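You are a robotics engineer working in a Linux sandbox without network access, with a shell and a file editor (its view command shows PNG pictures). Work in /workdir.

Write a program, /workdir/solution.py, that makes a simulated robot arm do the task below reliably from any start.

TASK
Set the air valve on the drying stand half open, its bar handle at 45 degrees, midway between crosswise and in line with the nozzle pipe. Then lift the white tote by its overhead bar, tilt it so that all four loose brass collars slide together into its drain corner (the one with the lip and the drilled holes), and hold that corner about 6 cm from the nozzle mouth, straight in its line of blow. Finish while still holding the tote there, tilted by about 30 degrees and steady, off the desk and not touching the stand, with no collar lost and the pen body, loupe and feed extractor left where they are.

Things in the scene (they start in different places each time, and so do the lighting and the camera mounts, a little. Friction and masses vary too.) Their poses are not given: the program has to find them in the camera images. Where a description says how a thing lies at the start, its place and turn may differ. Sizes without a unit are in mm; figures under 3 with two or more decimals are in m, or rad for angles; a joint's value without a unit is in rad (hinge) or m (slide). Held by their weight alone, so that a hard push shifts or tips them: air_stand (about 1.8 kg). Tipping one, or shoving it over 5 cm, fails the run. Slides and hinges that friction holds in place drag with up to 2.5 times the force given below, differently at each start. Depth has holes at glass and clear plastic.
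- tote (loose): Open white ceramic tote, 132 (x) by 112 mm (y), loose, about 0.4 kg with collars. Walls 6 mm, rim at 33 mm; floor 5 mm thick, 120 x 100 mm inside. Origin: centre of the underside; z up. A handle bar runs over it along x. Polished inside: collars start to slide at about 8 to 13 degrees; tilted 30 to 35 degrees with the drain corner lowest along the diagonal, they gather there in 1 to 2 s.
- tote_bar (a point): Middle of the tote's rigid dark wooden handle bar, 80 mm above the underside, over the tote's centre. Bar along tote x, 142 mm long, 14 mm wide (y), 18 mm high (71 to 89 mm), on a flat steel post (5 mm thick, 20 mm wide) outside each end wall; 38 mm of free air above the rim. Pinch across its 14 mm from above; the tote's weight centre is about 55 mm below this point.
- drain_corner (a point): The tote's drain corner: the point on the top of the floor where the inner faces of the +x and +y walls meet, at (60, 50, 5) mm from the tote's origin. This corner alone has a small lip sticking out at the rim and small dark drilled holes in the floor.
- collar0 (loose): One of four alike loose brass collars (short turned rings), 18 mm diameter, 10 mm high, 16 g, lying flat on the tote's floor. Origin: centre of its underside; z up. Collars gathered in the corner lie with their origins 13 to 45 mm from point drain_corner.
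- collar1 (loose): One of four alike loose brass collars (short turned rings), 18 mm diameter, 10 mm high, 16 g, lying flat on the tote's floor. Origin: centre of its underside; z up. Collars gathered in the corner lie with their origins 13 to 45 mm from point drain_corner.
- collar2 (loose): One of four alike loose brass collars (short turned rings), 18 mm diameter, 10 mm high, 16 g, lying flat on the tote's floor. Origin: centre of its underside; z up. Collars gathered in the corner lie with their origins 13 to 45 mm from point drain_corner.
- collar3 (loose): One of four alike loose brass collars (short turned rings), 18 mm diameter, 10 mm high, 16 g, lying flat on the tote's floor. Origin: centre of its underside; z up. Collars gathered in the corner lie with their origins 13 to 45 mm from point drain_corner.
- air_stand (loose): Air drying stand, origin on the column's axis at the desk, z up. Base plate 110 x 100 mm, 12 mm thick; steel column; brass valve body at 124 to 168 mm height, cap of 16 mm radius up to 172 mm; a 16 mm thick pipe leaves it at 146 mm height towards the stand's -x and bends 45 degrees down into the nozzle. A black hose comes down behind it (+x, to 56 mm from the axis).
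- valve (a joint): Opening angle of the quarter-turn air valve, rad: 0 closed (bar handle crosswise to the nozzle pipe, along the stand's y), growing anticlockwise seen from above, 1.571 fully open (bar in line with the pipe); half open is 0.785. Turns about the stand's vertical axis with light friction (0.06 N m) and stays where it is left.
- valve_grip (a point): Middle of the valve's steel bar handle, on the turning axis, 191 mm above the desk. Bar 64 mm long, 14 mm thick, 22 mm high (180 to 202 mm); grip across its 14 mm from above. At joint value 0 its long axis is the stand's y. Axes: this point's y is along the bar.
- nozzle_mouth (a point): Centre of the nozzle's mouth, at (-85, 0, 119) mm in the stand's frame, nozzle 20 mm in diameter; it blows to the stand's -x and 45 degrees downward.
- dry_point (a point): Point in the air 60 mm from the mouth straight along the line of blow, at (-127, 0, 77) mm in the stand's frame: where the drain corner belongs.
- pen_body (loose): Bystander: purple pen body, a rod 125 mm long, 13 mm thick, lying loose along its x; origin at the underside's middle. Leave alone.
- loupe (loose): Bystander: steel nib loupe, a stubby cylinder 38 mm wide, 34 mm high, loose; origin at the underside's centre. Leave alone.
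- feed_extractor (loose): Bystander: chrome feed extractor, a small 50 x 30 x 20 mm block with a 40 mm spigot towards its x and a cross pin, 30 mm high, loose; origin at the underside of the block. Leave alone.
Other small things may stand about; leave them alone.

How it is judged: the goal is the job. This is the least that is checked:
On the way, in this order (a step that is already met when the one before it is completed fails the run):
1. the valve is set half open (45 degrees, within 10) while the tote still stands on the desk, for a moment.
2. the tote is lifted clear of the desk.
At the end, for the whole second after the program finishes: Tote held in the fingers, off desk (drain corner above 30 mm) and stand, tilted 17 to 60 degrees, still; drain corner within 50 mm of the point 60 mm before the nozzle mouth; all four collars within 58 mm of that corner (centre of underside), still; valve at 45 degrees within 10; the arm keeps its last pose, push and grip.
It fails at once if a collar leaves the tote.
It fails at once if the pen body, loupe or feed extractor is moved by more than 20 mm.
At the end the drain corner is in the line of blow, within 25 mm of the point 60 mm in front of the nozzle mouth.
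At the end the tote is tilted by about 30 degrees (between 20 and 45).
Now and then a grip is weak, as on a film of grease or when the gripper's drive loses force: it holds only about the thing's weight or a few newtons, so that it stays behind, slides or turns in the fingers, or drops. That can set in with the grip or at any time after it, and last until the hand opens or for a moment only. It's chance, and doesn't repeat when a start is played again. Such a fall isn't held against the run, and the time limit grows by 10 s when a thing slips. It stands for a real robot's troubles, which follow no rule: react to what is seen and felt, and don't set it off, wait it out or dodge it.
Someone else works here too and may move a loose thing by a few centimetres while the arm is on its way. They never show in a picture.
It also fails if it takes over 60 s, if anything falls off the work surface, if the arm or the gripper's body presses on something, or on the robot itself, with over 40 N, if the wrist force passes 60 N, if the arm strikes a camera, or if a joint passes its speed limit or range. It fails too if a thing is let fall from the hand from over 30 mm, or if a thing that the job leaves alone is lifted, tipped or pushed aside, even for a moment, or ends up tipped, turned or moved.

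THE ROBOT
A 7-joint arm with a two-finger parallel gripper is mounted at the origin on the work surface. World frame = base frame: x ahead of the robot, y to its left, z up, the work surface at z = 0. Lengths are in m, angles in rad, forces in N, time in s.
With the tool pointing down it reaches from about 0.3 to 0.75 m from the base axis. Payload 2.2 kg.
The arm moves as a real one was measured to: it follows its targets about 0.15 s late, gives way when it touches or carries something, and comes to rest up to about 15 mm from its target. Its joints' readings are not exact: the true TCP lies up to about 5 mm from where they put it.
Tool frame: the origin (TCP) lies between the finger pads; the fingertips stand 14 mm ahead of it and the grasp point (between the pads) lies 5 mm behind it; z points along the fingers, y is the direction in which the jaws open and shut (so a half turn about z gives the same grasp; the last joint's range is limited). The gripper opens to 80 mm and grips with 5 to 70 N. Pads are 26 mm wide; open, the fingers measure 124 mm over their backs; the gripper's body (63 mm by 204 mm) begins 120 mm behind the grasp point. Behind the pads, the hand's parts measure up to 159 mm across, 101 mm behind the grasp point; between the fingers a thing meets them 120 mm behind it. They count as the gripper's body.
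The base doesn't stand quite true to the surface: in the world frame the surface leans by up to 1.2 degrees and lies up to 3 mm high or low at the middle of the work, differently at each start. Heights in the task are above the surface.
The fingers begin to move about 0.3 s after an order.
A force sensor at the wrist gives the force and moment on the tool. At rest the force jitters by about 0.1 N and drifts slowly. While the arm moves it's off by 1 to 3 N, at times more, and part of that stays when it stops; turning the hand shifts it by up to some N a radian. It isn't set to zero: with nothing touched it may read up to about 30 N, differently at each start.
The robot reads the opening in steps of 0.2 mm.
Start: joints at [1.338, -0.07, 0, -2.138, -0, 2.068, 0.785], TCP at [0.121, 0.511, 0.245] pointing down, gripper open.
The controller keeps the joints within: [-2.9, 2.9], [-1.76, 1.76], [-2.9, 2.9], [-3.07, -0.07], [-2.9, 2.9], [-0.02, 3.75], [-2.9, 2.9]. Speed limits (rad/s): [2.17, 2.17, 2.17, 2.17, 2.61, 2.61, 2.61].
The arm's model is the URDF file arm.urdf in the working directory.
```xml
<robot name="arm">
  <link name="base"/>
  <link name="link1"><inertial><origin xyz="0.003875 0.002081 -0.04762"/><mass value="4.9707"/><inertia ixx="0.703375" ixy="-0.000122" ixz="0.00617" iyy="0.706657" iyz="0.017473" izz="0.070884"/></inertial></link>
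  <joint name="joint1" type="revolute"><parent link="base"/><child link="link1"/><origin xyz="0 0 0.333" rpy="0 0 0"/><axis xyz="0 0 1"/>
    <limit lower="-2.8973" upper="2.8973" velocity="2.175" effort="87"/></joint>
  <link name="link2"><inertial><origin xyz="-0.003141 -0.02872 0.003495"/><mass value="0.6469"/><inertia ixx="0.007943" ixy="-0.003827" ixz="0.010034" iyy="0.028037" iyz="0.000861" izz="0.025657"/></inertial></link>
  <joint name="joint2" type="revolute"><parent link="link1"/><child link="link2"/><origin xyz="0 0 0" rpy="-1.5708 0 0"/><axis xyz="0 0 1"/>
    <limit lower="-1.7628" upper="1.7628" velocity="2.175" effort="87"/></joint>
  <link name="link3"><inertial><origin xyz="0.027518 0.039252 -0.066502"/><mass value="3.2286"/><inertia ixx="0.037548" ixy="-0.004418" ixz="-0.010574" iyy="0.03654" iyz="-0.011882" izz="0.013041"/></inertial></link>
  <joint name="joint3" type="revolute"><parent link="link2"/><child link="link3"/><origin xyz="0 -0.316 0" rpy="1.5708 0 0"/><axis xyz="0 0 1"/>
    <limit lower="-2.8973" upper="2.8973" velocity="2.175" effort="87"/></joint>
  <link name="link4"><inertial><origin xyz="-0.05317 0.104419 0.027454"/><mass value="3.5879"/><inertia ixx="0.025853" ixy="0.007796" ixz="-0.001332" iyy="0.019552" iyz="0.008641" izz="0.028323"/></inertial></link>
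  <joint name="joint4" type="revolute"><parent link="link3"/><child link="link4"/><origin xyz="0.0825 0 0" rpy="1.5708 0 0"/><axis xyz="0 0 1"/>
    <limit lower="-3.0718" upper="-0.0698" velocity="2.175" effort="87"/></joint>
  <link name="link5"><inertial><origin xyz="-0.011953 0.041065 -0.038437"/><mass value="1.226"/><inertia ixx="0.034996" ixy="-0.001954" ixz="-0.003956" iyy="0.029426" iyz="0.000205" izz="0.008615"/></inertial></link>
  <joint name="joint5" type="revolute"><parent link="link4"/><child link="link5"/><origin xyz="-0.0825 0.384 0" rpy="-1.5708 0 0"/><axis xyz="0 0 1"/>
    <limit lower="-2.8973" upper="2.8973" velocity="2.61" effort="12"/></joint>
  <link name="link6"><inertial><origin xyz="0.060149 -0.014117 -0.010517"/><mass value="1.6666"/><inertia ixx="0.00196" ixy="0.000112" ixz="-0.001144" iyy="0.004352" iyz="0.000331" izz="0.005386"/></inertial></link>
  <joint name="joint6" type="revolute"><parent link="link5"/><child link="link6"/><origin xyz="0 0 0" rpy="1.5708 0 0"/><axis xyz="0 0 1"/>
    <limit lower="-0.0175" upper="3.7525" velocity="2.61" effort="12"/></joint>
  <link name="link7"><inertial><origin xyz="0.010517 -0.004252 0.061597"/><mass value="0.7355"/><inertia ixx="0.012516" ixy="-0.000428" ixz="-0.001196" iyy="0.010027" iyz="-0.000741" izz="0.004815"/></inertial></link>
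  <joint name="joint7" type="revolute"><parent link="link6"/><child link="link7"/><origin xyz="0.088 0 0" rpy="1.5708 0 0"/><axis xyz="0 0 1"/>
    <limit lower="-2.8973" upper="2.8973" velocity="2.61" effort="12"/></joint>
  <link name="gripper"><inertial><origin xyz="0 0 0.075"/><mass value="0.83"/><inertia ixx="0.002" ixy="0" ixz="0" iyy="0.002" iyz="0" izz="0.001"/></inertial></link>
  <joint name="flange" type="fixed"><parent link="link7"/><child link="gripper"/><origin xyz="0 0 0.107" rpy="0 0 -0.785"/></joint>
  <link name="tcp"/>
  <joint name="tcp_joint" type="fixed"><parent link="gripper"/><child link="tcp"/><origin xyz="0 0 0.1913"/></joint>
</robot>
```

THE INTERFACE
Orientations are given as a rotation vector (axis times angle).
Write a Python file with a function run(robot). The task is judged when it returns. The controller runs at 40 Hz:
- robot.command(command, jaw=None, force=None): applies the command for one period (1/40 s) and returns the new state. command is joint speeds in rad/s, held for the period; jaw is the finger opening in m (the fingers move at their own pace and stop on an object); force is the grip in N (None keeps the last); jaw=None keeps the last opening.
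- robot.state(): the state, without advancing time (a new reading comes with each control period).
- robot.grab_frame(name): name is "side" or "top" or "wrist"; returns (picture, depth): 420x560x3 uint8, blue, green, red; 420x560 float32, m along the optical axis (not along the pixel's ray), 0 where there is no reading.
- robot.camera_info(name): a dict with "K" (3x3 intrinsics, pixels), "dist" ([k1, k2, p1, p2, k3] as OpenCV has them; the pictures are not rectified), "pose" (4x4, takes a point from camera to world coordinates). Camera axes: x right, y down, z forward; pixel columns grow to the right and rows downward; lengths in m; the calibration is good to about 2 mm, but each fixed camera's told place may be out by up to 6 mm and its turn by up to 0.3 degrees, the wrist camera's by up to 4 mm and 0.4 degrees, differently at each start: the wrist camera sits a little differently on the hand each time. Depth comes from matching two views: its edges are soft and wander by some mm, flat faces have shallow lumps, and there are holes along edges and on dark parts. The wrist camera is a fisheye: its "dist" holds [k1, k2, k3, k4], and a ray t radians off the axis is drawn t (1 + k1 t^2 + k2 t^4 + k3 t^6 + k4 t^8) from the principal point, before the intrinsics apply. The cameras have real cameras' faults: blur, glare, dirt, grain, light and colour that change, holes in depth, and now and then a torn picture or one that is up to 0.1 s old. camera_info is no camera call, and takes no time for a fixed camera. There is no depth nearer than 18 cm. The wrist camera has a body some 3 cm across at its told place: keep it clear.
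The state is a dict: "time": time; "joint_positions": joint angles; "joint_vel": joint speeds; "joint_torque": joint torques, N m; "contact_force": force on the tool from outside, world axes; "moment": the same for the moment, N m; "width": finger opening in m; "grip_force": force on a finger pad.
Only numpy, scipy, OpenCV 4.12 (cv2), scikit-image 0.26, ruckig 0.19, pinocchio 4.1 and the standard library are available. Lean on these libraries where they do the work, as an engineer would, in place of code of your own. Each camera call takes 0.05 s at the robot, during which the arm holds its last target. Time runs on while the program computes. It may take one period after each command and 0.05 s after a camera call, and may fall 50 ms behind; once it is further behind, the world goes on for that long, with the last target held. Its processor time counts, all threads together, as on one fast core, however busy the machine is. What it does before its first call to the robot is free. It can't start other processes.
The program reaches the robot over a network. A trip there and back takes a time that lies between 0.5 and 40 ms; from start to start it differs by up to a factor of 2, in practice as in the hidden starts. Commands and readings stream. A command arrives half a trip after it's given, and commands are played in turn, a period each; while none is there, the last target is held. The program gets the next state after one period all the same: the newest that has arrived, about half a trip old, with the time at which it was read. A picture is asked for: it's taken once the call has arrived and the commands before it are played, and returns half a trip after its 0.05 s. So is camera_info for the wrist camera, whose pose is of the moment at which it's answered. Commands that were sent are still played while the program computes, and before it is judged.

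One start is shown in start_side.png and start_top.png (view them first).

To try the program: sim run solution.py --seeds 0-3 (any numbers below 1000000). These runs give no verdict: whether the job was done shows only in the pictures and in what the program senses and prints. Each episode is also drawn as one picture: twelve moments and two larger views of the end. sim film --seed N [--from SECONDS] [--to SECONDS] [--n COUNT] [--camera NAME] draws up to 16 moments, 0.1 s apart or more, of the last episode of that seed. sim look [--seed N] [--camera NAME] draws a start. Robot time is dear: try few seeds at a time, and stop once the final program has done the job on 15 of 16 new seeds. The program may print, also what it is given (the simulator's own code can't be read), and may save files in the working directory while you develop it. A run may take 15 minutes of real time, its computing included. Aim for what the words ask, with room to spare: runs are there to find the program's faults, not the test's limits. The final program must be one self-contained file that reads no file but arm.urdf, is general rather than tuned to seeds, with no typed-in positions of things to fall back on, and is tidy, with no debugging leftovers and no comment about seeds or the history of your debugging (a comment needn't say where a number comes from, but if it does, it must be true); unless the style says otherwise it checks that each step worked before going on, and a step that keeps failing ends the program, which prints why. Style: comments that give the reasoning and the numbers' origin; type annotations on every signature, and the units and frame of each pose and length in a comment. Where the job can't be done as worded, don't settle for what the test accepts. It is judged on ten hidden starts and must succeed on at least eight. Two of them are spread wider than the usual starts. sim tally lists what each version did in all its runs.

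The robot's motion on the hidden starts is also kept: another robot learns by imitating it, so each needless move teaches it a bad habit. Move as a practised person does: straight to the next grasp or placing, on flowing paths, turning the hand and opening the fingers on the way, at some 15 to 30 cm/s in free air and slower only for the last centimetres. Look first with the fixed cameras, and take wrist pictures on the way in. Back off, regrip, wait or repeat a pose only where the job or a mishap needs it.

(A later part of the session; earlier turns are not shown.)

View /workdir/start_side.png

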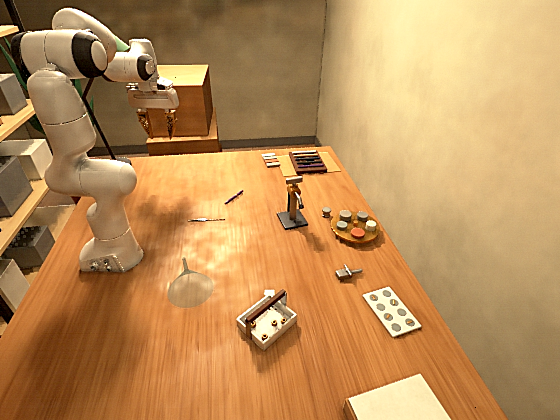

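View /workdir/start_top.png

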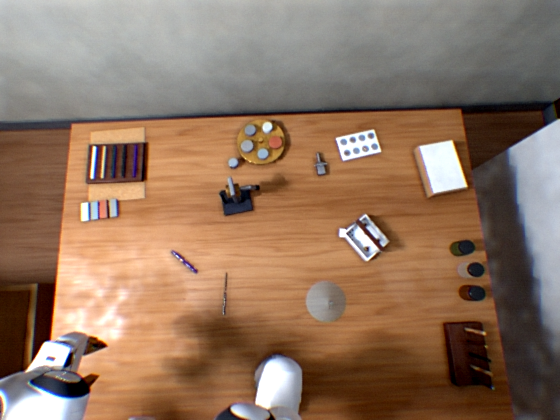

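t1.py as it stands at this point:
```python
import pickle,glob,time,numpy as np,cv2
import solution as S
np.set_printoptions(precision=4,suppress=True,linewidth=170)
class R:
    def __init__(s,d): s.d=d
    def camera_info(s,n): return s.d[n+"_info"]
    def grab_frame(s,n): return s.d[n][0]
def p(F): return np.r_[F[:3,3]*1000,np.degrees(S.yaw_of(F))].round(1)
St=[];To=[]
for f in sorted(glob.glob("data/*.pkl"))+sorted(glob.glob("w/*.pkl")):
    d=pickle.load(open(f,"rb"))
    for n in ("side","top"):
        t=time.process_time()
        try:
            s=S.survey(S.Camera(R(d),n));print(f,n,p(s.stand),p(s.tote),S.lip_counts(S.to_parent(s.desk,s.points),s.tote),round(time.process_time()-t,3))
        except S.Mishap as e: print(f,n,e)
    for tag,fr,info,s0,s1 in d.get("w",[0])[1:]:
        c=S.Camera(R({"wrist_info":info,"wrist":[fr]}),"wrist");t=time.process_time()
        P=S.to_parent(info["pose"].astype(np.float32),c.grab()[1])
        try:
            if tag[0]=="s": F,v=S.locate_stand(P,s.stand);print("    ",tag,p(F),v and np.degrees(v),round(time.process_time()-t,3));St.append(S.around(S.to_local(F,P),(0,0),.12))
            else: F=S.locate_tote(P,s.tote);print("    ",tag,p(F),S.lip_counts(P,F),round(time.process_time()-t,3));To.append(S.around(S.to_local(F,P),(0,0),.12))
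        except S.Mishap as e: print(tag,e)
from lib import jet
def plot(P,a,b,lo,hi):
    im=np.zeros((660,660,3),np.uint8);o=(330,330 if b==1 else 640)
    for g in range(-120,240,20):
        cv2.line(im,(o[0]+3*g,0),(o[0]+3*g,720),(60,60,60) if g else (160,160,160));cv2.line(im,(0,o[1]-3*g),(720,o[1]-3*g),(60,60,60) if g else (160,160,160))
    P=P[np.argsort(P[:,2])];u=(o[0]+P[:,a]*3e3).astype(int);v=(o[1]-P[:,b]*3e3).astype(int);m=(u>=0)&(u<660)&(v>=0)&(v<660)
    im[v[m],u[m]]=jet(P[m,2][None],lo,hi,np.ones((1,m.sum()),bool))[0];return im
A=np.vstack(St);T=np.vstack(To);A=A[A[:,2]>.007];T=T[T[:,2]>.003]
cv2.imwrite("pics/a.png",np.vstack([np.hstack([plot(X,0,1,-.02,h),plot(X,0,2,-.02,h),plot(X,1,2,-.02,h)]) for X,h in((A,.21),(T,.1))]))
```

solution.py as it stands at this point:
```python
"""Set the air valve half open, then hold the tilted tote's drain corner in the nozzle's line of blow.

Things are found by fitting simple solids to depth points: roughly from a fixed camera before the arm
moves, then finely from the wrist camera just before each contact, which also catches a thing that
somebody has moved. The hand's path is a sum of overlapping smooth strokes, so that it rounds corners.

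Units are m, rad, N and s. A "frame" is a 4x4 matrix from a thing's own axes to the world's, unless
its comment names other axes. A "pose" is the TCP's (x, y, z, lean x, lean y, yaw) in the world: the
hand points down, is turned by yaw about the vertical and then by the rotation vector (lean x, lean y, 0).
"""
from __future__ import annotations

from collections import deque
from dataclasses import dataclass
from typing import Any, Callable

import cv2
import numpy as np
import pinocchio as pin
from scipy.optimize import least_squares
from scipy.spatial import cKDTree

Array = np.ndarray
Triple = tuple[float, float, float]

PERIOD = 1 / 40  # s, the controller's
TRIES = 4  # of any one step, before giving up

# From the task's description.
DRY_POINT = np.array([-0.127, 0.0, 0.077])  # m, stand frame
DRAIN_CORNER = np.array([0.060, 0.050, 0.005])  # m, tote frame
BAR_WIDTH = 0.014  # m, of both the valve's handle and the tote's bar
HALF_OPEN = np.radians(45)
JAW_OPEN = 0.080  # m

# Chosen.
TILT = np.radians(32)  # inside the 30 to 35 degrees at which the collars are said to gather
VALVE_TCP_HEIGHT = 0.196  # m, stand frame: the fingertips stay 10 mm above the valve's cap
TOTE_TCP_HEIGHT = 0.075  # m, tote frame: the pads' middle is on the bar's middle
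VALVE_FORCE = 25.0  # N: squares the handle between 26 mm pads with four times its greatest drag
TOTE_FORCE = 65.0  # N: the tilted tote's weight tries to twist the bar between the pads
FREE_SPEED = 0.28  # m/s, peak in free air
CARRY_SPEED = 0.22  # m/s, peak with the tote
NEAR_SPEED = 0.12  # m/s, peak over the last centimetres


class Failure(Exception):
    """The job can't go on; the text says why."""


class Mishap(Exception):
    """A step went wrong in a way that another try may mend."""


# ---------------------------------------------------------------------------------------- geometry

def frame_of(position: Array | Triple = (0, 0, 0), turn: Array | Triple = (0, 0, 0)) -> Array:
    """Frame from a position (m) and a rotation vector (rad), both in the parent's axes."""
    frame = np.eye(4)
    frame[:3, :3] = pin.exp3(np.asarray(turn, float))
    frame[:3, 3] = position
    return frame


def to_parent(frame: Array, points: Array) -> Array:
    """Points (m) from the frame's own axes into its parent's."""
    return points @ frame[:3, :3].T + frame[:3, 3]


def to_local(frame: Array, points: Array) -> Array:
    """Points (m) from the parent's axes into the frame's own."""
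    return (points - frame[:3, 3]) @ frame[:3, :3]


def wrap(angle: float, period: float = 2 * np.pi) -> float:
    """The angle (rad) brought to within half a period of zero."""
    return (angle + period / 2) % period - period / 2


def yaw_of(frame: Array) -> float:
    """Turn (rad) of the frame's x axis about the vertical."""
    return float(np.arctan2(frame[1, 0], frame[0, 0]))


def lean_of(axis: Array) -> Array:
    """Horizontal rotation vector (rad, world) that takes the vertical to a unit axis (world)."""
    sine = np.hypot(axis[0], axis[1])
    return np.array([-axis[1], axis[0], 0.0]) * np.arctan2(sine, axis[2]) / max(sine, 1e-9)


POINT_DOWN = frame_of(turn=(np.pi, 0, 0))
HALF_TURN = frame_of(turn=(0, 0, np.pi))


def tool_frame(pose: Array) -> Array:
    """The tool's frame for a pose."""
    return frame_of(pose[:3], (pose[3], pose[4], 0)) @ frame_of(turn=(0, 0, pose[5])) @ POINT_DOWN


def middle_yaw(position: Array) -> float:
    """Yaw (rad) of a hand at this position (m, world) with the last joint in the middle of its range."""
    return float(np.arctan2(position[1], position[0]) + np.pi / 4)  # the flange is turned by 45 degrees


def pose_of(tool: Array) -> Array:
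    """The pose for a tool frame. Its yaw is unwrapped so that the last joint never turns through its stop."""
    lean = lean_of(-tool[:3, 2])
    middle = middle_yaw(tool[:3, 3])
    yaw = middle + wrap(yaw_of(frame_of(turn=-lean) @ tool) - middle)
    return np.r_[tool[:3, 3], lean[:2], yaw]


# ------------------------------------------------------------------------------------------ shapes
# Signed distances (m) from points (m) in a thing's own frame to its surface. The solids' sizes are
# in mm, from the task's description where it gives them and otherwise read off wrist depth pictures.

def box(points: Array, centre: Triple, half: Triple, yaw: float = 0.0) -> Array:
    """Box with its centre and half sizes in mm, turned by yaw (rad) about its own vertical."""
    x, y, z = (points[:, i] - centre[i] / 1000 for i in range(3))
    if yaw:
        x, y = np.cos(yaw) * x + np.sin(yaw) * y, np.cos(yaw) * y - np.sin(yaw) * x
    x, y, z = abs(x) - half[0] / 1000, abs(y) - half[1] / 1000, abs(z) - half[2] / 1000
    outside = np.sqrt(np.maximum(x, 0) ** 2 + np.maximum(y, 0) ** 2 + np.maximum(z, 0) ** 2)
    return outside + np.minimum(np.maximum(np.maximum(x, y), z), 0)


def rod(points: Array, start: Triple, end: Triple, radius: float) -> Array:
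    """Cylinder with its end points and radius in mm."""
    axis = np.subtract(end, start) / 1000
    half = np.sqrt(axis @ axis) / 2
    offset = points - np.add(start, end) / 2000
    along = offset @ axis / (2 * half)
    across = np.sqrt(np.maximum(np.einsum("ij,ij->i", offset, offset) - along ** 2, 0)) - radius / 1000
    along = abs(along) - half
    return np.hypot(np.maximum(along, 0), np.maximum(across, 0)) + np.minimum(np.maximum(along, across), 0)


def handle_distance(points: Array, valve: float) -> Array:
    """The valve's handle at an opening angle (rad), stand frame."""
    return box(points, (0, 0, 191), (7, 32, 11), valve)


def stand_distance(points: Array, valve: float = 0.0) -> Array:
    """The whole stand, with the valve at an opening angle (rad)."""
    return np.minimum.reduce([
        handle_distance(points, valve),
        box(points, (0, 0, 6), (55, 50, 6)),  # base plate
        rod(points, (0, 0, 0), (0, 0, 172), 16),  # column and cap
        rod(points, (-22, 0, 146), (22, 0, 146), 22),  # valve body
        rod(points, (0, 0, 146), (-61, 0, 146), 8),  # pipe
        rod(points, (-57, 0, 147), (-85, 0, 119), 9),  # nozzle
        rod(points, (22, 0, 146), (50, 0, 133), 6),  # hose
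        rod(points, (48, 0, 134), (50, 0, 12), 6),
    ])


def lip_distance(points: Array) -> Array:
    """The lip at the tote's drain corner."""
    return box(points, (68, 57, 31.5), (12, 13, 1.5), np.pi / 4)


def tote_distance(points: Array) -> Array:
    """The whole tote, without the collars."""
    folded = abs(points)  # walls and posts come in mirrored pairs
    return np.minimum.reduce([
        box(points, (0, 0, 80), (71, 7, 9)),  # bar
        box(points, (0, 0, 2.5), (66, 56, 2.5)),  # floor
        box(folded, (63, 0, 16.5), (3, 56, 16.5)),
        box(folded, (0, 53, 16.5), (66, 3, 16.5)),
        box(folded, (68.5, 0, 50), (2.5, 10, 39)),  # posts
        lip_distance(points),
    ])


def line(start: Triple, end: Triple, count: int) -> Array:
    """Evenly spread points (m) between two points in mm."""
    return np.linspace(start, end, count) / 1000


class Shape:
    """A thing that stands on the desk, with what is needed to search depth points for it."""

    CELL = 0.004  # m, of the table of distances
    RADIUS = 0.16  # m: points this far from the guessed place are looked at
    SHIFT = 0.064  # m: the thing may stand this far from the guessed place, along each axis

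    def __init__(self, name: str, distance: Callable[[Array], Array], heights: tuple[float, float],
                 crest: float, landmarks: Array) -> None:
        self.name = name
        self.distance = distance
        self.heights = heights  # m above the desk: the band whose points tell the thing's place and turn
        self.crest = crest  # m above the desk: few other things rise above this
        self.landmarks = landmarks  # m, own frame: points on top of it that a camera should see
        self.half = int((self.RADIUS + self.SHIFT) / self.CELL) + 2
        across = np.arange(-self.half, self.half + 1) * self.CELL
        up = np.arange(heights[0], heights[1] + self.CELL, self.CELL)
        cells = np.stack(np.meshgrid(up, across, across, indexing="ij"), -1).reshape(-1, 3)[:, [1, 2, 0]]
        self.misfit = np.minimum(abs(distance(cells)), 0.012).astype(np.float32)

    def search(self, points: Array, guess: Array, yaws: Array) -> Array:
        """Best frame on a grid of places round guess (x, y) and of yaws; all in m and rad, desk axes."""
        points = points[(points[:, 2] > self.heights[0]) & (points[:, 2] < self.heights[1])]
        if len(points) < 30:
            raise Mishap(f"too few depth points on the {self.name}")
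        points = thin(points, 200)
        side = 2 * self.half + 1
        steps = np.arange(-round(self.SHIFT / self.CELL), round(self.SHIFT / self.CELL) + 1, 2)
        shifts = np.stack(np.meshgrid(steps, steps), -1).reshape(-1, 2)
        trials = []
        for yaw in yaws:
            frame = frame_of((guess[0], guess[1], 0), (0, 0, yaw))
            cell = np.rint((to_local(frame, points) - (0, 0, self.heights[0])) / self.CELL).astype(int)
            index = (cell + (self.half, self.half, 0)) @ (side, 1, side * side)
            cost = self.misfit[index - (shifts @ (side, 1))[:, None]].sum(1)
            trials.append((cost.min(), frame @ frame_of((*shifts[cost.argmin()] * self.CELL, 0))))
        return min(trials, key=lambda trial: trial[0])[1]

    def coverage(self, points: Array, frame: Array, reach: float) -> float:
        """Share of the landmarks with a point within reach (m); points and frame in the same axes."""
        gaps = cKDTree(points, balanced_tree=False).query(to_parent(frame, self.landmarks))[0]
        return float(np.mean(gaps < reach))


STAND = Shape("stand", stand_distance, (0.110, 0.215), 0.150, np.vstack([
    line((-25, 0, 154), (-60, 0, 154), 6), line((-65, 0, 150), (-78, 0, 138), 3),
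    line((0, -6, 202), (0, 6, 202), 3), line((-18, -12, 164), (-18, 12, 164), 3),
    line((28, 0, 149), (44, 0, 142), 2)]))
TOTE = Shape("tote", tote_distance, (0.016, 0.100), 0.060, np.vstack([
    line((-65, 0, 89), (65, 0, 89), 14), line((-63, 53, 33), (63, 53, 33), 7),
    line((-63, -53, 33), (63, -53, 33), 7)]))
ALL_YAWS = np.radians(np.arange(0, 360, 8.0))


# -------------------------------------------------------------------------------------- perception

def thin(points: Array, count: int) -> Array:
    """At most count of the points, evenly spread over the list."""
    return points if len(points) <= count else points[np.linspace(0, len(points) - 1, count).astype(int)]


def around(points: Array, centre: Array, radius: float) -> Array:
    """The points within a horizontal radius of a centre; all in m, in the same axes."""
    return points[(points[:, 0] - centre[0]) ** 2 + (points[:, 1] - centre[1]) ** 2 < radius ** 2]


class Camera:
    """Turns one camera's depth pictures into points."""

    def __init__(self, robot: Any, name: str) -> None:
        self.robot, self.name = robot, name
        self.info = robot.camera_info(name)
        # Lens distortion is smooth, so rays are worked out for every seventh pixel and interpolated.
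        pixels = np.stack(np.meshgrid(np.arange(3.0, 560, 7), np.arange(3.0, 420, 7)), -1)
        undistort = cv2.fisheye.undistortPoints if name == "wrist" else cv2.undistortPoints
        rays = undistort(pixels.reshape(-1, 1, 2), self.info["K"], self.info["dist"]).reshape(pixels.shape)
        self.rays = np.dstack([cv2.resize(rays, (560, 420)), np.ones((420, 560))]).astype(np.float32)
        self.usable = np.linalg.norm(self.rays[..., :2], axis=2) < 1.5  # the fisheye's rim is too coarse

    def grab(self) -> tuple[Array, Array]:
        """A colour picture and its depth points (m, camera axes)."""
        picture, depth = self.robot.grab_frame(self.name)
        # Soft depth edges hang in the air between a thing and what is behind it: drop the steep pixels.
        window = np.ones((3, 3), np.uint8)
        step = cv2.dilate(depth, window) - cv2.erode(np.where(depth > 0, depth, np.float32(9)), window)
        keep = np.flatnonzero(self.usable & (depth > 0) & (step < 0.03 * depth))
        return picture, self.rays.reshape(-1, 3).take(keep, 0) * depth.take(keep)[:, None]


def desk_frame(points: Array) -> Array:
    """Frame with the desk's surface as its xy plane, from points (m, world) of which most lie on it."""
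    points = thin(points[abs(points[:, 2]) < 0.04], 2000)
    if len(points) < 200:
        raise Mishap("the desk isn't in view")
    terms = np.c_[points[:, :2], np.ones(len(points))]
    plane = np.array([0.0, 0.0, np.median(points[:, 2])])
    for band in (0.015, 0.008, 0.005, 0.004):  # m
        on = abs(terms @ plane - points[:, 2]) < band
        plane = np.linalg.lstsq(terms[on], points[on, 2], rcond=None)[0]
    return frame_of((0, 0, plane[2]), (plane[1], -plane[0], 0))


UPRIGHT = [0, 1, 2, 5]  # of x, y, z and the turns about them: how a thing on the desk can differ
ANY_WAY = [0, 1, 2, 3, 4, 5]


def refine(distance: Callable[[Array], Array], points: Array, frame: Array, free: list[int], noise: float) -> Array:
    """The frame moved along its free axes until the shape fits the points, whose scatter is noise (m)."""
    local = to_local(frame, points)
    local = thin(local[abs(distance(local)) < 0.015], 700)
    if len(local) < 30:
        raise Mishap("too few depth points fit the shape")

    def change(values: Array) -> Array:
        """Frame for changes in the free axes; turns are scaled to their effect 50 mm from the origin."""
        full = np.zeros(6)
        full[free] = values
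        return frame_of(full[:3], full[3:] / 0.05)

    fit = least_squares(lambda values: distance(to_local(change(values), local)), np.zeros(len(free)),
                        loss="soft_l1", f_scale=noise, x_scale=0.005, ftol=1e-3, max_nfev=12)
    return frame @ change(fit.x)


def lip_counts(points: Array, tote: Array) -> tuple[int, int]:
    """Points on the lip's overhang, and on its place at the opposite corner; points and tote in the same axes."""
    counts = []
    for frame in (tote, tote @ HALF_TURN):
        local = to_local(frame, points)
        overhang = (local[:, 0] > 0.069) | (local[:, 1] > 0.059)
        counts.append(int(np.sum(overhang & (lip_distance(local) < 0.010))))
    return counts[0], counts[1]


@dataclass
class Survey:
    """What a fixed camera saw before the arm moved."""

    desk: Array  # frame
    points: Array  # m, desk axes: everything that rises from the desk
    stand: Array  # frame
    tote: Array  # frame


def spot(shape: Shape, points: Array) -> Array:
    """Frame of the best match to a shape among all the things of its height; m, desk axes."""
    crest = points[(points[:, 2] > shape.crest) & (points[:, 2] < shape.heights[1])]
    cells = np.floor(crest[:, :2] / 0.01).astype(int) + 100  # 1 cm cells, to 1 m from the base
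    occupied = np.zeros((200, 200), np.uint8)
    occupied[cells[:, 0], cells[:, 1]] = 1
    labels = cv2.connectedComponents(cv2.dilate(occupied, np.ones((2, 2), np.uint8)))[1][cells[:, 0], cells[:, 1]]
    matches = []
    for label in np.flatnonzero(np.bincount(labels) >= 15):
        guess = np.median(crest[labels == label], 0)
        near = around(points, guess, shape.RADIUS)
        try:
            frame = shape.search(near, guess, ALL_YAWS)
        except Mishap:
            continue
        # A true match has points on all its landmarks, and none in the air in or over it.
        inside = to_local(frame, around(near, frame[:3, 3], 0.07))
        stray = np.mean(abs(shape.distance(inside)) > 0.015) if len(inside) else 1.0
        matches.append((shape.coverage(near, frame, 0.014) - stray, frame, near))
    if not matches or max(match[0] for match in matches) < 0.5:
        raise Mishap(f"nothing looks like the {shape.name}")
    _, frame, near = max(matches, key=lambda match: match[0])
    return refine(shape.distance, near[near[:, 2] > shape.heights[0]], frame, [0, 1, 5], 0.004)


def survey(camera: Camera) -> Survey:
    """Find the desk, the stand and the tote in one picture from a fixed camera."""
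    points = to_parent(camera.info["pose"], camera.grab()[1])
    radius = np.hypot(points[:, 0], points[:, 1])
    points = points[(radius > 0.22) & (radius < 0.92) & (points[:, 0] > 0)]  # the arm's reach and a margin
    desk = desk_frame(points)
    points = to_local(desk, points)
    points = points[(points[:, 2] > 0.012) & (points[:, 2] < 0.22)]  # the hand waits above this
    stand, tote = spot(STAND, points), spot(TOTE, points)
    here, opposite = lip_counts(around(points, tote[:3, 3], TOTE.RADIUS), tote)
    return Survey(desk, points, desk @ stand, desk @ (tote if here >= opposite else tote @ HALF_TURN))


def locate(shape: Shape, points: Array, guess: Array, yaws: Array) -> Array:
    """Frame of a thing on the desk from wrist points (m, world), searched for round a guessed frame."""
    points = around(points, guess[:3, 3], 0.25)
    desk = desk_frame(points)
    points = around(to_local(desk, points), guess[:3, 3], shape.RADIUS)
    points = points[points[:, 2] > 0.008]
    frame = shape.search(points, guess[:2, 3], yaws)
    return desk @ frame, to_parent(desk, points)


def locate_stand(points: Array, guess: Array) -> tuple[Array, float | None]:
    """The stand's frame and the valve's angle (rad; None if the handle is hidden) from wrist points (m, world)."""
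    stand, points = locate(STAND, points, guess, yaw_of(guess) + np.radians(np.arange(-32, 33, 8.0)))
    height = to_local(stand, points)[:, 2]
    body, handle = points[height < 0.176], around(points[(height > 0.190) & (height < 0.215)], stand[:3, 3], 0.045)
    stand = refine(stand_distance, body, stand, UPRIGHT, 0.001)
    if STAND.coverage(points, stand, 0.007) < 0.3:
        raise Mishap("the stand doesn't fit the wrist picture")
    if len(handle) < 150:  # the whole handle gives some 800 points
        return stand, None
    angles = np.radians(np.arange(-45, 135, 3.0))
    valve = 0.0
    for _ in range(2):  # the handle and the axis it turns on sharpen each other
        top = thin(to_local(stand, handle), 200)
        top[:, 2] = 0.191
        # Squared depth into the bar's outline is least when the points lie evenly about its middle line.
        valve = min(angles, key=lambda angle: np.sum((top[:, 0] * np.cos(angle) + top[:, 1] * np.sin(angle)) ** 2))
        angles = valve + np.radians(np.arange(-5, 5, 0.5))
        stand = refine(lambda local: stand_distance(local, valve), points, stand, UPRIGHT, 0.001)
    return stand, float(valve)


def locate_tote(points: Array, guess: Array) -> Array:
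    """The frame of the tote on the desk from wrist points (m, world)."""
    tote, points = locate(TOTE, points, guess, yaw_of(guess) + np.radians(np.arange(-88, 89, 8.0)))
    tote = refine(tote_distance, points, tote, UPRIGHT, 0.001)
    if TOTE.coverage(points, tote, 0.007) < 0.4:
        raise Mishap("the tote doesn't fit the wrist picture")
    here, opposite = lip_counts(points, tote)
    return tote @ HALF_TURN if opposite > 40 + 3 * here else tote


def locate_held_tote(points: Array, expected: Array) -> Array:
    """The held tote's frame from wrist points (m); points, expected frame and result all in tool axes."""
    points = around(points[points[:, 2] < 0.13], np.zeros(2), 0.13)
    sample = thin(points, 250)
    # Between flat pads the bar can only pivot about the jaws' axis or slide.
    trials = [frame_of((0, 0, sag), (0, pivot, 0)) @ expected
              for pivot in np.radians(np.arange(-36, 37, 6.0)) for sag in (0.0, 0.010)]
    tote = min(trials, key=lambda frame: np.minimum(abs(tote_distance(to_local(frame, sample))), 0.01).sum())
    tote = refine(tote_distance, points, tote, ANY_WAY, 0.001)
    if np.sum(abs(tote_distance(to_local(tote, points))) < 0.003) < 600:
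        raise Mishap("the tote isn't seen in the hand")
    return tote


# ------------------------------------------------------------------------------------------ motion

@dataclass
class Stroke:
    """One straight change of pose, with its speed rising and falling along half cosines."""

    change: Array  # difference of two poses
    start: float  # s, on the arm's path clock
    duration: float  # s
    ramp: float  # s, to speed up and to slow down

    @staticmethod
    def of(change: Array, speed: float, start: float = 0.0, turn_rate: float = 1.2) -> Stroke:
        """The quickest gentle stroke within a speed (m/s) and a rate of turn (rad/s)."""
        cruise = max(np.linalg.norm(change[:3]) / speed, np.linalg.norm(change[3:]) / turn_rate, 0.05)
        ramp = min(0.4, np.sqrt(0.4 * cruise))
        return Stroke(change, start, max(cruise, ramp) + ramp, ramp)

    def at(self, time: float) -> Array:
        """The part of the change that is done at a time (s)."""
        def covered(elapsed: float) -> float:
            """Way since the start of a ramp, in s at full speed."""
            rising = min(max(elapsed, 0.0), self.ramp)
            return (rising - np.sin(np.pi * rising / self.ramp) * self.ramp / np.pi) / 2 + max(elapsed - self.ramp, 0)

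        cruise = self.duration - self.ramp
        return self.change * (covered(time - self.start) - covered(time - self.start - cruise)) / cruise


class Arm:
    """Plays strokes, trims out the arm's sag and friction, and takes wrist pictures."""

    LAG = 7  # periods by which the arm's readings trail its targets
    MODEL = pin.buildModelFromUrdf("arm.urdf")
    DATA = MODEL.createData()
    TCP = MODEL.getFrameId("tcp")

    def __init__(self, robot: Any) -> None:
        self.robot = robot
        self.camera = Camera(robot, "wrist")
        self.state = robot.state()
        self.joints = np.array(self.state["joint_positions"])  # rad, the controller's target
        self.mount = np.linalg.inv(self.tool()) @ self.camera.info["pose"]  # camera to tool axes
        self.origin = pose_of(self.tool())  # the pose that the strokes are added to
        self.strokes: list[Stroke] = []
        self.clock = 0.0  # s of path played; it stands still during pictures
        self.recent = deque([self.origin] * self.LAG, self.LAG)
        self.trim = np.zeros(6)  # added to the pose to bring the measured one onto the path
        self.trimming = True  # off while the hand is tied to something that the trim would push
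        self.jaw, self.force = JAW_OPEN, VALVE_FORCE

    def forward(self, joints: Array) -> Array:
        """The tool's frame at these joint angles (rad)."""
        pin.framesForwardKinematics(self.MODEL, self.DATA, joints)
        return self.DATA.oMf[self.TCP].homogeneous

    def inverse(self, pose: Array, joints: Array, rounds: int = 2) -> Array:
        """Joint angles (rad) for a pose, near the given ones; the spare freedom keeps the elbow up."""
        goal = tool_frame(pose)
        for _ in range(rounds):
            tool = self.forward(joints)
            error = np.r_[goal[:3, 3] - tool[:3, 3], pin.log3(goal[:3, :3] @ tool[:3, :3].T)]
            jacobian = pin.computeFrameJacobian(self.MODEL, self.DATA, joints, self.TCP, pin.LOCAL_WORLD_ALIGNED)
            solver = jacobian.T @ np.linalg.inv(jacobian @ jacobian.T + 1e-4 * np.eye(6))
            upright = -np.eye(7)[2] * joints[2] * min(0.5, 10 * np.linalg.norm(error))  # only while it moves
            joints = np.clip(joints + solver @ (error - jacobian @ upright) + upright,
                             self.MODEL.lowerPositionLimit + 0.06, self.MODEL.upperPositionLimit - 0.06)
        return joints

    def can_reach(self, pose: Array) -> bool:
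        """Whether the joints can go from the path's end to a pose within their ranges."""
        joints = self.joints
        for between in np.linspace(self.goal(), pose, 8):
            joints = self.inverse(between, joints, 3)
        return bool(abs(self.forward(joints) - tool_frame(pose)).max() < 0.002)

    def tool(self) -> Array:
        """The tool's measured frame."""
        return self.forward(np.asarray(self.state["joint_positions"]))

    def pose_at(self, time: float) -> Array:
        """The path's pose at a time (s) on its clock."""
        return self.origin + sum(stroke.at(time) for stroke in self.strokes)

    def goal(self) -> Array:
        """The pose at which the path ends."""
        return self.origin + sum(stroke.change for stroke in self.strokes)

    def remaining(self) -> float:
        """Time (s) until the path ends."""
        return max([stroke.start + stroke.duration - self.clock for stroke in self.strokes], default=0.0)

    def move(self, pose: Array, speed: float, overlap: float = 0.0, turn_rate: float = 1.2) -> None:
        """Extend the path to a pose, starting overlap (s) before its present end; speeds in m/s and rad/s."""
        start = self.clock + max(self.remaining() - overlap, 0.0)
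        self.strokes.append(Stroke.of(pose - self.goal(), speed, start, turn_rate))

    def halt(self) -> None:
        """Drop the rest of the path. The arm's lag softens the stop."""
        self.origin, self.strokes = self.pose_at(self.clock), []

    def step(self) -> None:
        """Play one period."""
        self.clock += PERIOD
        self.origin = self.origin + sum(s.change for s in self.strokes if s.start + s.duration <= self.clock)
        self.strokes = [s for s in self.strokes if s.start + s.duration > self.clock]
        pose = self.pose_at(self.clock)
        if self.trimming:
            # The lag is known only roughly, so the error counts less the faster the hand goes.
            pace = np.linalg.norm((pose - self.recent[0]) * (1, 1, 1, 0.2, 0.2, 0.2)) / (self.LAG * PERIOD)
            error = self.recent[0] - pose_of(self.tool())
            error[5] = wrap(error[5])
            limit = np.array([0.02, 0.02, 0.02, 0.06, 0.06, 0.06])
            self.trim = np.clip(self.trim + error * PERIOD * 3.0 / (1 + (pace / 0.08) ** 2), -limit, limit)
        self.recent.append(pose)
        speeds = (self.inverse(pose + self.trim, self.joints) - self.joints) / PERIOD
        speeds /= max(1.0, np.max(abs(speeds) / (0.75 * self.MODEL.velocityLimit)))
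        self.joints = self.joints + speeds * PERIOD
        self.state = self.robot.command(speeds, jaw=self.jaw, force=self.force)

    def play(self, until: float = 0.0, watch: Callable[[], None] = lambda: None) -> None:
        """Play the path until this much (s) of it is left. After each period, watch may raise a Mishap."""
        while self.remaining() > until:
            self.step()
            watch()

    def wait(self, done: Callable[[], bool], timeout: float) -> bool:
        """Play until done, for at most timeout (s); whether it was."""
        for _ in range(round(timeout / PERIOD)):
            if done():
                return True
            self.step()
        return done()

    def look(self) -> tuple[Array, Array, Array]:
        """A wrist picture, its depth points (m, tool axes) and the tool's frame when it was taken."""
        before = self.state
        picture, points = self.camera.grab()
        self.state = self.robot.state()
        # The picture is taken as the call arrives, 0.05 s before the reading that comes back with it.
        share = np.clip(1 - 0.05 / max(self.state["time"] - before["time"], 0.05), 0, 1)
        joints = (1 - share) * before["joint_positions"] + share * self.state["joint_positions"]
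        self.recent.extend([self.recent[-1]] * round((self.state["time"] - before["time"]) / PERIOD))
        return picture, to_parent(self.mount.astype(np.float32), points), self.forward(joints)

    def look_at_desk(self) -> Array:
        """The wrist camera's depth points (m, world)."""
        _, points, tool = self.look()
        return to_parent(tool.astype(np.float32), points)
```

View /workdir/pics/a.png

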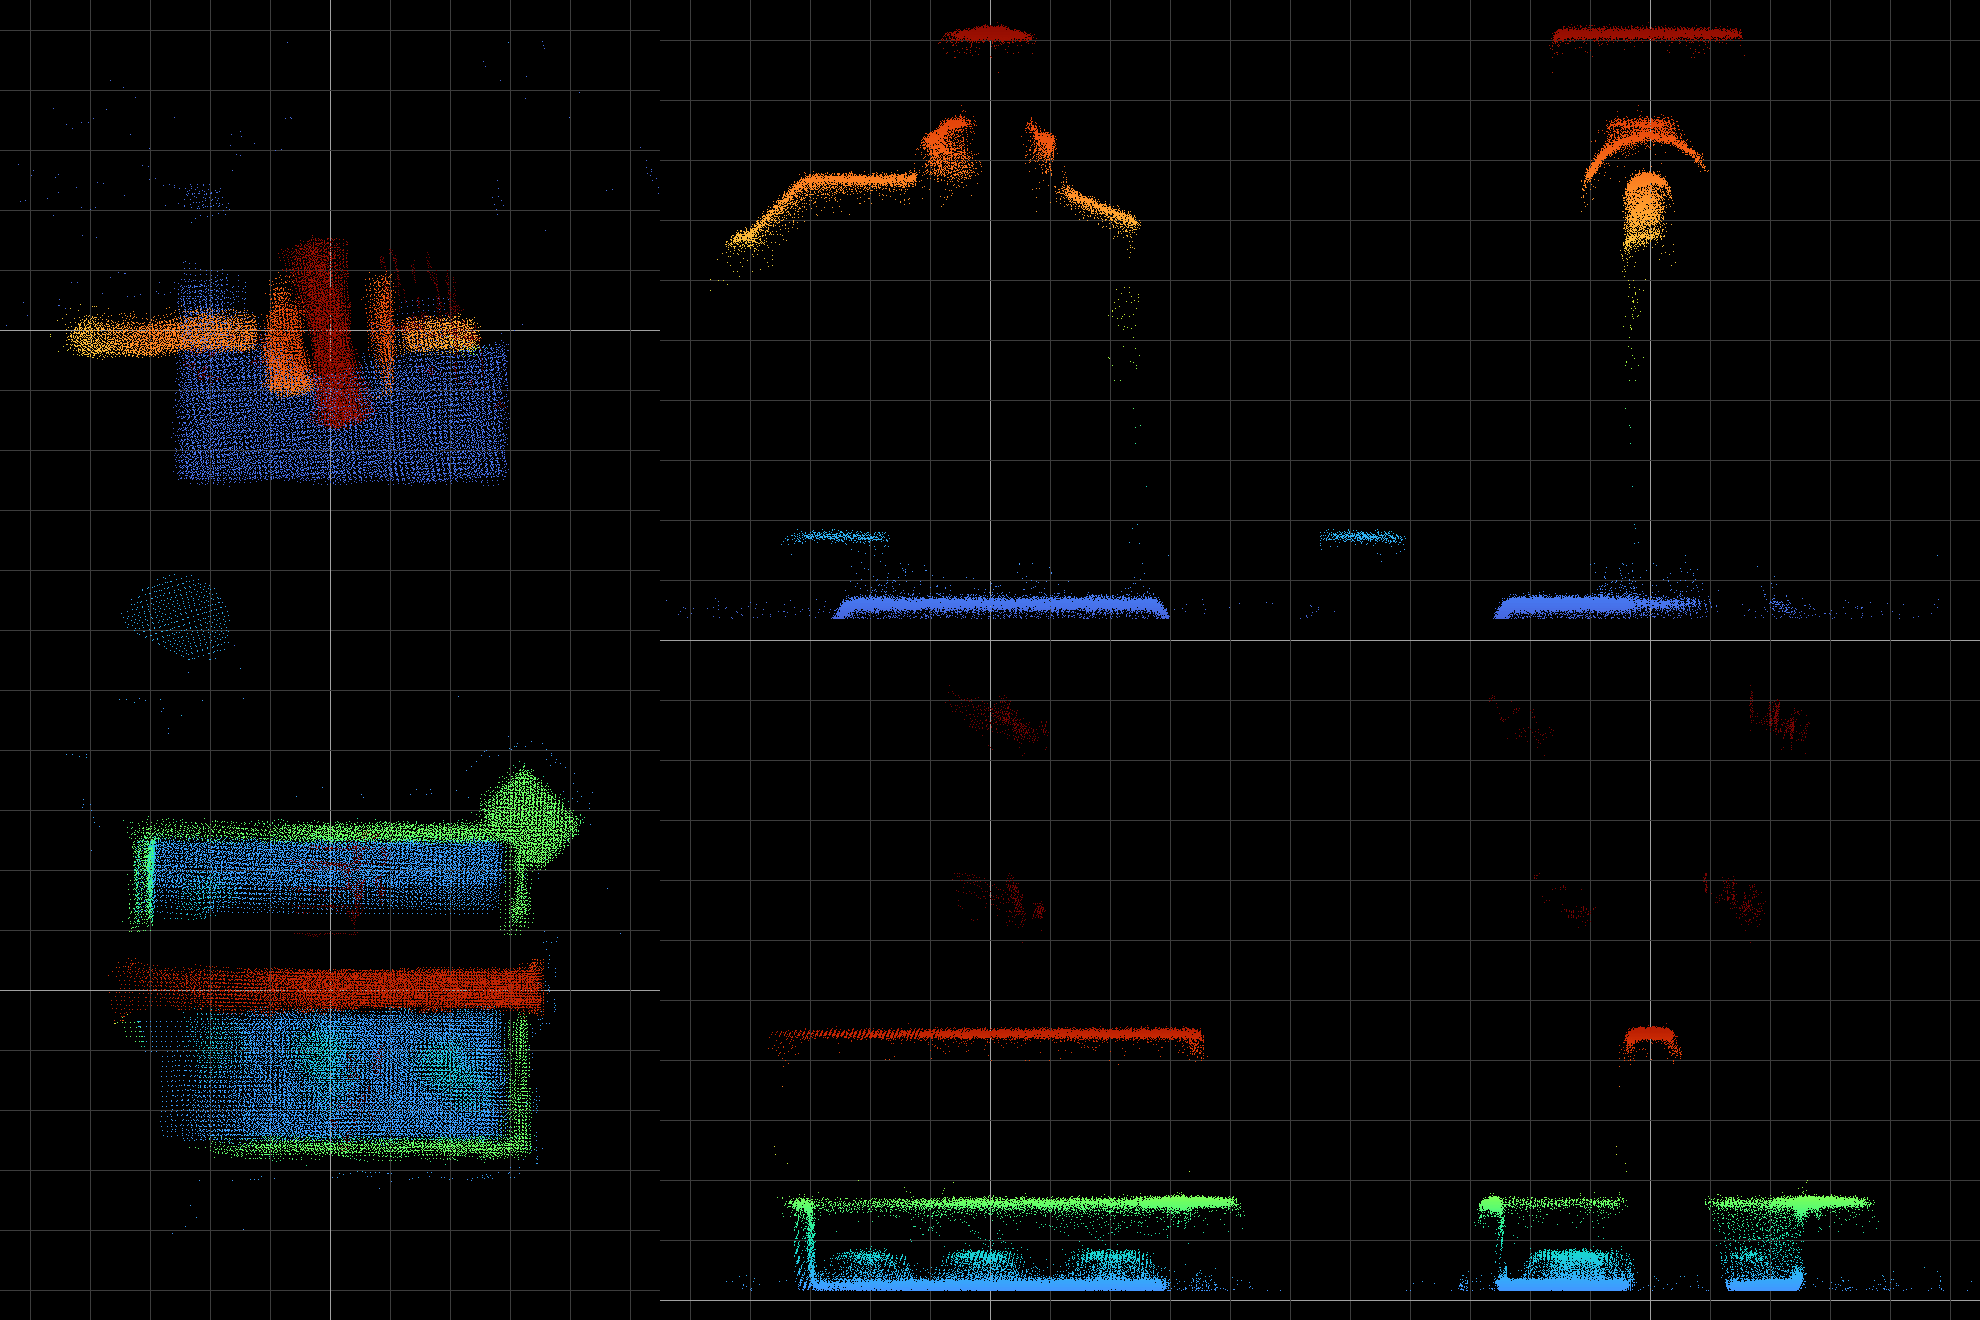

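```bash
cd /workdir; python - <<'E'
s=open("solution.py").read()
s=s.replace("box(points, (0, 0, 6), (55, 50, 6))","box(points, (4, 0, 6), (55, 50, 6))")
s=s.replace("box(points, (68, 57, 31.5), (12, 13, 1.5), np.pi / 4)","box(points, (66, 57, 31.5), (12, 13, 1.5), np.pi / 4)")
s=s.replace("""        self.usable = np""","""        # Steepest depth step between neighbours, as a share of the depth. From a fixed camera the
        # thin parts are nearly all edge, so less is thrown away there.
        self.steepest = 0.03 if name == "wrist" else 0.08
        self.usable = np""").replace("step < 0.03 * depth","step < self.steepest * depth")
a=s.index("def locate(shape");b=s.index("def locate_held_tote")
s=s[:a]+'''def locate(shape: Shape, points: Array, guess: Array, yaw_range: float) -> tuple[Array, Array]:
    """Rough frame of a thing on the desk, within yaw_range (rad) of a guessed frame, and the points
    that rise from the desk round it. Points in m, world."""
    points = around(points, guess[:3, 3], 0.25)
    desk = desk_frame(points)
    centre = to_local(desk, guess[:3, 3])
    points = around(to_local(desk, points), centre, shape.RADIUS)
    points = points[points[:, 2] > 0.008]
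    yaws = yaw_of(guess) + ALL_YAWS
    frame = shape.search(points, centre, yaws[abs(wrap(ALL_YAWS)) <= yaw_range])
    return desk @ frame, to_parent(desk, points)


def centre_on_bar(points: Array, bar: Array, length: float) -> Array | None:
    """A frame on a bar's top face, x along it, moved onto the face's middle line; None if too little shows.

    A fit of solids leaves a millimetre or two of play, since depth loses the face's edges. It loses
    both alike, so the middles of slices across the face do better. Points and length in m, world.
    """
    local = to_local(bar, points)
    face = local[(abs(local[:, 2]) < 0.005) & (abs(local[:, 1]) < 0.014) & (abs(local[:, 0]) < length / 2 - 0.004)]
    slices = np.floor(face[:, 0] / 0.004)
    middles = []
    for index in np.unique(slices):
        along, across, _ = face[slices == index].T
        if len(across) >= 15 and 0.010 < np.ptp(across) < 0.019:  # neither half hidden nor smeared
            middles.append((along.mean(), across.mean()))
    if len(middles) < 6:
        return None
    slope, offset = np.polyfit(*np.transpose(middles), 1)
    return bar @ frame_of((0, offset, 0), (0, 0, np.arctan(slope)))


def handle_frame(stand: Array, valve: float, height: float) -> Array:
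    """Frame on the valve's axis at a height (m, stand frame), x along the handle at its angle (rad)."""
    return stand @ frame_of((0, 0, height), (0, 0, valve - np.pi / 2))


def locate_stand(points: Array, guess: Array) -> tuple[Array, float | None]:
    """The stand's frame and the valve's angle (rad; None if the handle is hidden) from wrist points (m, world)."""
    stand, points = locate(STAND, points, guess, np.radians(42))
    stand = refine(stand_distance, points[to_local(stand, points)[:, 2] < 0.176], stand, UPRIGHT, 0.001)
    if STAND.coverage(points, stand, 0.007) < 0.3:
        raise Mishap("the stand doesn't fit the wrist picture")
    top = around(to_local(stand, points), np.zeros(2), 0.038)
    top = top[abs(top[:, 2] - 0.202) < 0.005]
    valve = min(np.radians(np.arange(-45, 135, 3.0)), key=lambda angle: handle_distance(top, angle).clip(0).sum())
    handle = centre_on_bar(points, handle_frame(stand, valve, 0.202), 0.064)
    if handle is None:
        return stand, None
    valve = yaw_of(np.linalg.inv(stand) @ handle) + np.pi / 2
    return handle @ np.linalg.inv(handle_frame(np.eye(4), valve, 0.202)), valve


def locate_tote(points: Array, guess: Array) -> Array:
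    """The frame of the tote on the desk from wrist points (m, world)."""
    tote, points = locate(TOTE, points, guess, np.radians(90))
    tote = refine(tote_distance, points, tote, UPRIGHT, 0.001)
    bar = centre_on_bar(points, tote @ frame_of((0, 0, 0.089)), 0.130)
    if bar is not None:
        tote = bar @ frame_of((0, 0, -0.089))
    if TOTE.coverage(points, tote, 0.007) < 0.4:
        raise Mishap("the tote doesn't fit the wrist picture")
    here, opposite = lip_counts(points, tote)
    return tote @ HALF_TURN if opposite > 40 + 3 * here else tote


'''+s[b:]
s=s.replace("        matches.append((shape.cov","        print('      ',shape.name,guess.round(2),round(shape.coverage(near, frame, 0.014),2),round(stray,2)) #DBG\n        matches.append((shape.cov")
open("solution.py","w").write(s)
E
sed -i 's/for n in ("side","top")/for n in ("top",)/' t1.py
OMP_NUM_THREADS=1 OPENBLAS_NUM_THREADS=1 python t1.py; sed -i '/#DBG/d' solution.py
```

```text
       stand [0.51 0.28 0.18] 1.0 0.06
       tote [ 0.08 -0.67  0.07] 0.89 0.46
       tote [ 0.25 -0.7   0.07] 0.36 0.19
       tote [ 0.33 -0.71  0.08] 0.64 0.24
       tote [ 0.41 -0.68  0.08] 0.68 0.14
       tote [ 0.47 -0.31  0.08] 0.93 0.1
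       tote [0.5  0.32 0.08] 0.32 0.58
data/c0.pkl top [519.7 289.7   1.8 124.2] [ 479.4 -315.2   -0.6  -29.3] (22, 0) 0.156
       stand [0.7  0.1  0.18] 0.82 0.04
       tote [ 0.05 -0.66  0.07] 0.82 0.49
       tote [ 0.25 -0.69  0.07] 0.39 0.06
       tote [ 0.33 -0.7   0.08] 0.57 0.17
       tote [ 0.41 -0.69  0.08] 0.57 0.18
       tote [ 0.49 -0.12  0.07] 0.86 0.12
       tote [ 0.65 -0.63  0.06] 0.14 0.46
       tote [0.7  0.1  0.08] 0.36 0.46
data/c1.pkl top [710.1 102.9   3.   84.4] [ 507.5 -121.7    0.3    5.7] (25, 0) 0.158
       stand [0.47 0.26 0.18] 0.82 0.06
       tote [ 0.04 -0.67  0.07] 0.86 0.46
       tote [ 0.09 -0.67  0.07] 0.86 0.47
       tote [ 0.25 -0.69  0.08] 0.39 0.3
       tote [ 0.33 -0.71  0.08] 0.54 0.16
       tote [ 0.42 -0.69  0.07] 0.54 0.16
       tote [ 0.55 -0.24  0.08] 0.79 0.14
       tote [ 0.67 -0.61  0.06] 0.14 0.5
data/c2.pkl top [473.1 263.5   4.1  95. ] [ 555.3 -250.7   -3.   -54.8] (18, 0) 0.173
       stand [0.59 0.24 0.18] 0.76 0.07
       tote [ 0.05 -0.66  0.07] 0.71 0.53
       tote [ 0.25 -0.69  0.08] 0.39 0.15
       tote [ 0.33 -0.7   0.08] 0.61 0.18
       tote [ 0.41 -0.68  0.08] 0.46 0.15
       tote [ 0.56 -0.3   0.08] 0.96 0.12
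       tote [0.58 0.29 0.08] 0.25 0.57
       tote [ 0.64 -0.61  0.06] 0.14 0.51
data/c3.pkl top [592.8 243.   -8.3 118.2] [ 567.8 -302.5  -10.3   -1.5] (22, 1) 0.16
       stand [0.5  0.25 0.18] 0.88 0.05
       tote [ 0.08 -0.67  0.07] 0.86 0.45
       tote [ 0.25 -0.7   0.08] 0.43 0.13
       tote [ 0.33 -0.7   0.08] 0.61 0.14
       tote [ 0.41 -0.68  0.08] 0.46 0.21
       tote [0.49 0.23 0.08] 0.29 0.57
       tote [ 0.6  -0.19  0.08] 0.96 0.09
       tote [ 0.66 -0.61  0.06] 0.14 0.55
data/c4.pkl top [497.6 252.4   6.6 105.2] [ 596.8 -193.3    1.2   29.5] (23, 0) 0.171
       stand [0.59 0.37 0.17] 1.0 0.05
       tote [ 0.04 -0.67  0.07] 0.79 0.46
       tote [ 0.13 -0.67  0.07] 0.79 0.46
       tote [ 0.25 -0.69  0.08] 0.39 0.18
       tote [ 0.32 -0.7   0.07] 0.5 0.22
       tote [ 0.41 -0.69  0.08] 0.54 0.19
       tote [ 0.48 -0.3   0.07] 0.89 0.1
       tote [0.58 0.37 0.08] 0.36 0.48
       tote [ 0.68 -0.6   0.06] 0.18 0.54
data/c5.pkl top [592.6 377.4   5.5 112.9] [ 477.6 -296.4   -6.5  -56.3] (27, 1) 0.209
       stand [0.48 0.26 0.18] 0.94 0.07
       tote [ 0.05 -0.67  0.07] 0.86 0.5
       tote [ 0.25 -0.7   0.08] 0.36 0.1
       tote [ 0.33 -0.71  0.08] 0.57 0.18
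       tote [ 0.41 -0.69  0.08] 0.5 0.16
       tote [ 0.53 -0.13  0.07] 0.96 0.11
       tote [0.47 0.26 0.08] 0.29 0.59
       tote [ 0.64 -0.65  0.06] 0.18 0.51
data/c6.pkl top [480.7 261.4  -1.7 123.2] [ 526.3 -130.4   -1.9  -11. ] (29, 1) 0.16
       stand [0.6  0.19 0.18] 0.94 0.06
       tote [ 0.08 -0.67  0.07] 0.75 0.49
       tote [ 0.25 -0.7   0.08] 0.32 0.14
       tote [ 0.32 -0.71  0.07] 0.46 0.15
       tote [ 0.4  -0.69  0.08] 0.5 0.2
       tote [ 0.54 -0.15  0.07] 0.86 0.15
       tote [0.6  0.19 0.07] 0.29 0.5
data/c7.pkl top [605.7 199.   -5.4 102.6] [ 549.5 -159.5   -3.4  -25.8] (31, 2) 0.142
       stand [0.45 0.31 0.18] 1.0 0.05
       tote [ 0.05 -0.67  0.07] 0.86 0.47
       tote [ 0.25 -0.69  0.07] 0.32 0.12
       tote [ 0.33 -0.7   0.08] 0.46 0.15
       tote [ 0.4  -0.68  0.08] 0.5 0.15
       tote [ 0.47 -0.11  0.07] 0.61 0.12
       tote [0.44 0.3  0.07] 0.32 0.65
       tote [ 0.67 -0.61  0.06] 0.18 0.43
w/444_316.pkl top nothing looks like the tote
s30 the stand doesn't fit the wrist picture
s25 the stand doesn't fit the wrist picture
     t20 [ 479.7 -111.    -3.5  -39.1] (105, 0) 0.051
     t14 [ 495.8 -123.7   -3.3  -38.8] (34, 0) 0.037
       stand [0.54 0.13 0.18] 0.94 0.06
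       tote [ 0.09 -0.67  0.07] 0.75 0.5
       tote [ 0.25 -0.7   0.08] 0.36 0.22
       tote [ 0.33 -0.7   0.08] 0.54 0.16
       tote [ 0.41 -0.68  0.08] 0.57 0.16
       tote [ 0.54 -0.31  0.08] 0.86 0.14
       tote [ 0.67 -0.61  0.06] 0.14 0.48
w/540_133.pkl top [543.1 137.7   3.2 105.4] [ 547.4 -302.2   -1.8   30.1] (30, 0) 0.146
     s30 [539.4 138.3   2.1  96.7] 12.805292190141538 0.032
     s25 [539.8 139.    2.2  96.9] 13.306922449317906 0.034
     t20 [ 544.1 -299.7   -0.3   32.1] (155, 0) 0.049
     t14 [ 546.6 -299.1   -0.6   32.1] (206, 0) 0.04
       stand [0.58 0.3  0.18] 1.0 0.05
       tote [ 0.08 -0.67  0.07] 0.93 0.45
       tote [ 0.25 -0.69  0.08] 0.36 0.09
       tote [ 0.33 -0.71  0.07] 0.57 0.25
       tote [ 0.41 -0.69  0.07] 0.5 0.24
       tote [ 0.56 -0.29  0.08] 1.0 0.1
       tote [0.58 0.29 0.08] 0.43 0.61
w/582_300.pkl top [586.9 305.3   3.6 119. ] [ 562.1 -288.9    4.7  -17.7] (20, 0) 0.155
     s30 [587.  300.3   0.2 125.8] 1.5184663916543788 0.035
     s25 [586.5 300.6   0.4 126.8] 0.18237965799538527 0.042
     t20 [ 558.3 -285.8    1.9  -15.6] (196, 0) 0.038
     t14 [ 562.9 -287.2    1.9  -15.7] (211, 0) 0.041
       stand [0.6  0.38 0.18] 0.65 0.04
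       tote [ 0.09 -0.67  0.07] 0.86 0.47
       tote [ 0.25 -0.69  0.08] 0.39 0.08
       tote [ 0.33 -0.7   0.07] 0.39 0.19
       tote [ 0.41 -0.68  0.08] 0.5 0.17
       tote [ 0.54 -0.2   0.08] 0.86 0.15
       tote [0.58 0.37 0.08] 0.32 0.61
       tote [ 0.65 -0.62  0.06] 0.18 0.47
w/594_385.pkl top [601.1 389.9  -4.3  99.7] [ 537.1 -202.5   -1.5  -23.7] (24, 1) 0.161
     s30 [594.7 380.5  -1.9 100.5] 2.486767789669796 0.028
     s25 [594.6 380.9  -1.4 100.5] 0.5363526094326545 0.041
     t20 [ 534.9 -205.2    4.2  -22.5] (190, 0) 0.037
     t14 [ 535.8 -205.5    4.4  -22.7] (279, 0) 0.04
       stand [0.6  0.22 0.18] 0.71 0.07
       tote [ 0.09 -0.67  0.07] 0.89 0.46
       tote [ 0.26 -0.69  0.08] 0.36 0.1
       tote [ 0.33 -0.7   0.08] 0.61 0.2
       tote [ 0.41 -0.68  0.08] 0.57 0.18
       tote [ 0.55 -0.09  0.07] 0.75 0.1
       tote [ 0.65 -0.61  0.06] 0.14 0.52
w/599_217.pkl top [604.3 224.8   5.4 103.3] [545.5 -88.5   4.  -31.5] (33, 0) 0.155
     s30 [600.7 211.6   4.7  96.9] 18.328616934304186 0.05
     s25 [583.2 185.3   4.9  97.7] None 0.055
     t20 [540.8 -96.6   3.5 -28.6] (145, 0) 0.041
     t14 [537.  -93.6   3.4 -28.9] (268, 0) 0.036
       stand [0.65 0.15 0.17] 0.82 0.09
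       tote [ 0.09 -0.67  0.07] 0.86 0.46
       tote [ 0.26 -0.69  0.07] 0.36 0.15
       tote [ 0.34 -0.7   0.08] 0.46 0.15
       tote [ 0.41 -0.68  0.08] 0.5 0.19
       tote [ 0.51 -0.23  0.08] 0.89 0.11
       tote [ 0.65 -0.63  0.06] 0.18 0.46
w/650_150.pkl top [660.8 157.4  -5.8 118.4] [ 523.  -225.7   -1.    30.5] (14, 0) 0.147
     s30 [654.4 150.3  -0.  110.2] 20.932564632781233 0.038
     s25 [654.5 150.8  -0.1 110.3] 20.647786705687707 0.04
     t20 [ 516.5 -228.5    4.2   29.7] (137, 0) 0.037
     t14 [ 512.5 -231.2    4.    30.2] (248, 0) 0.044
```

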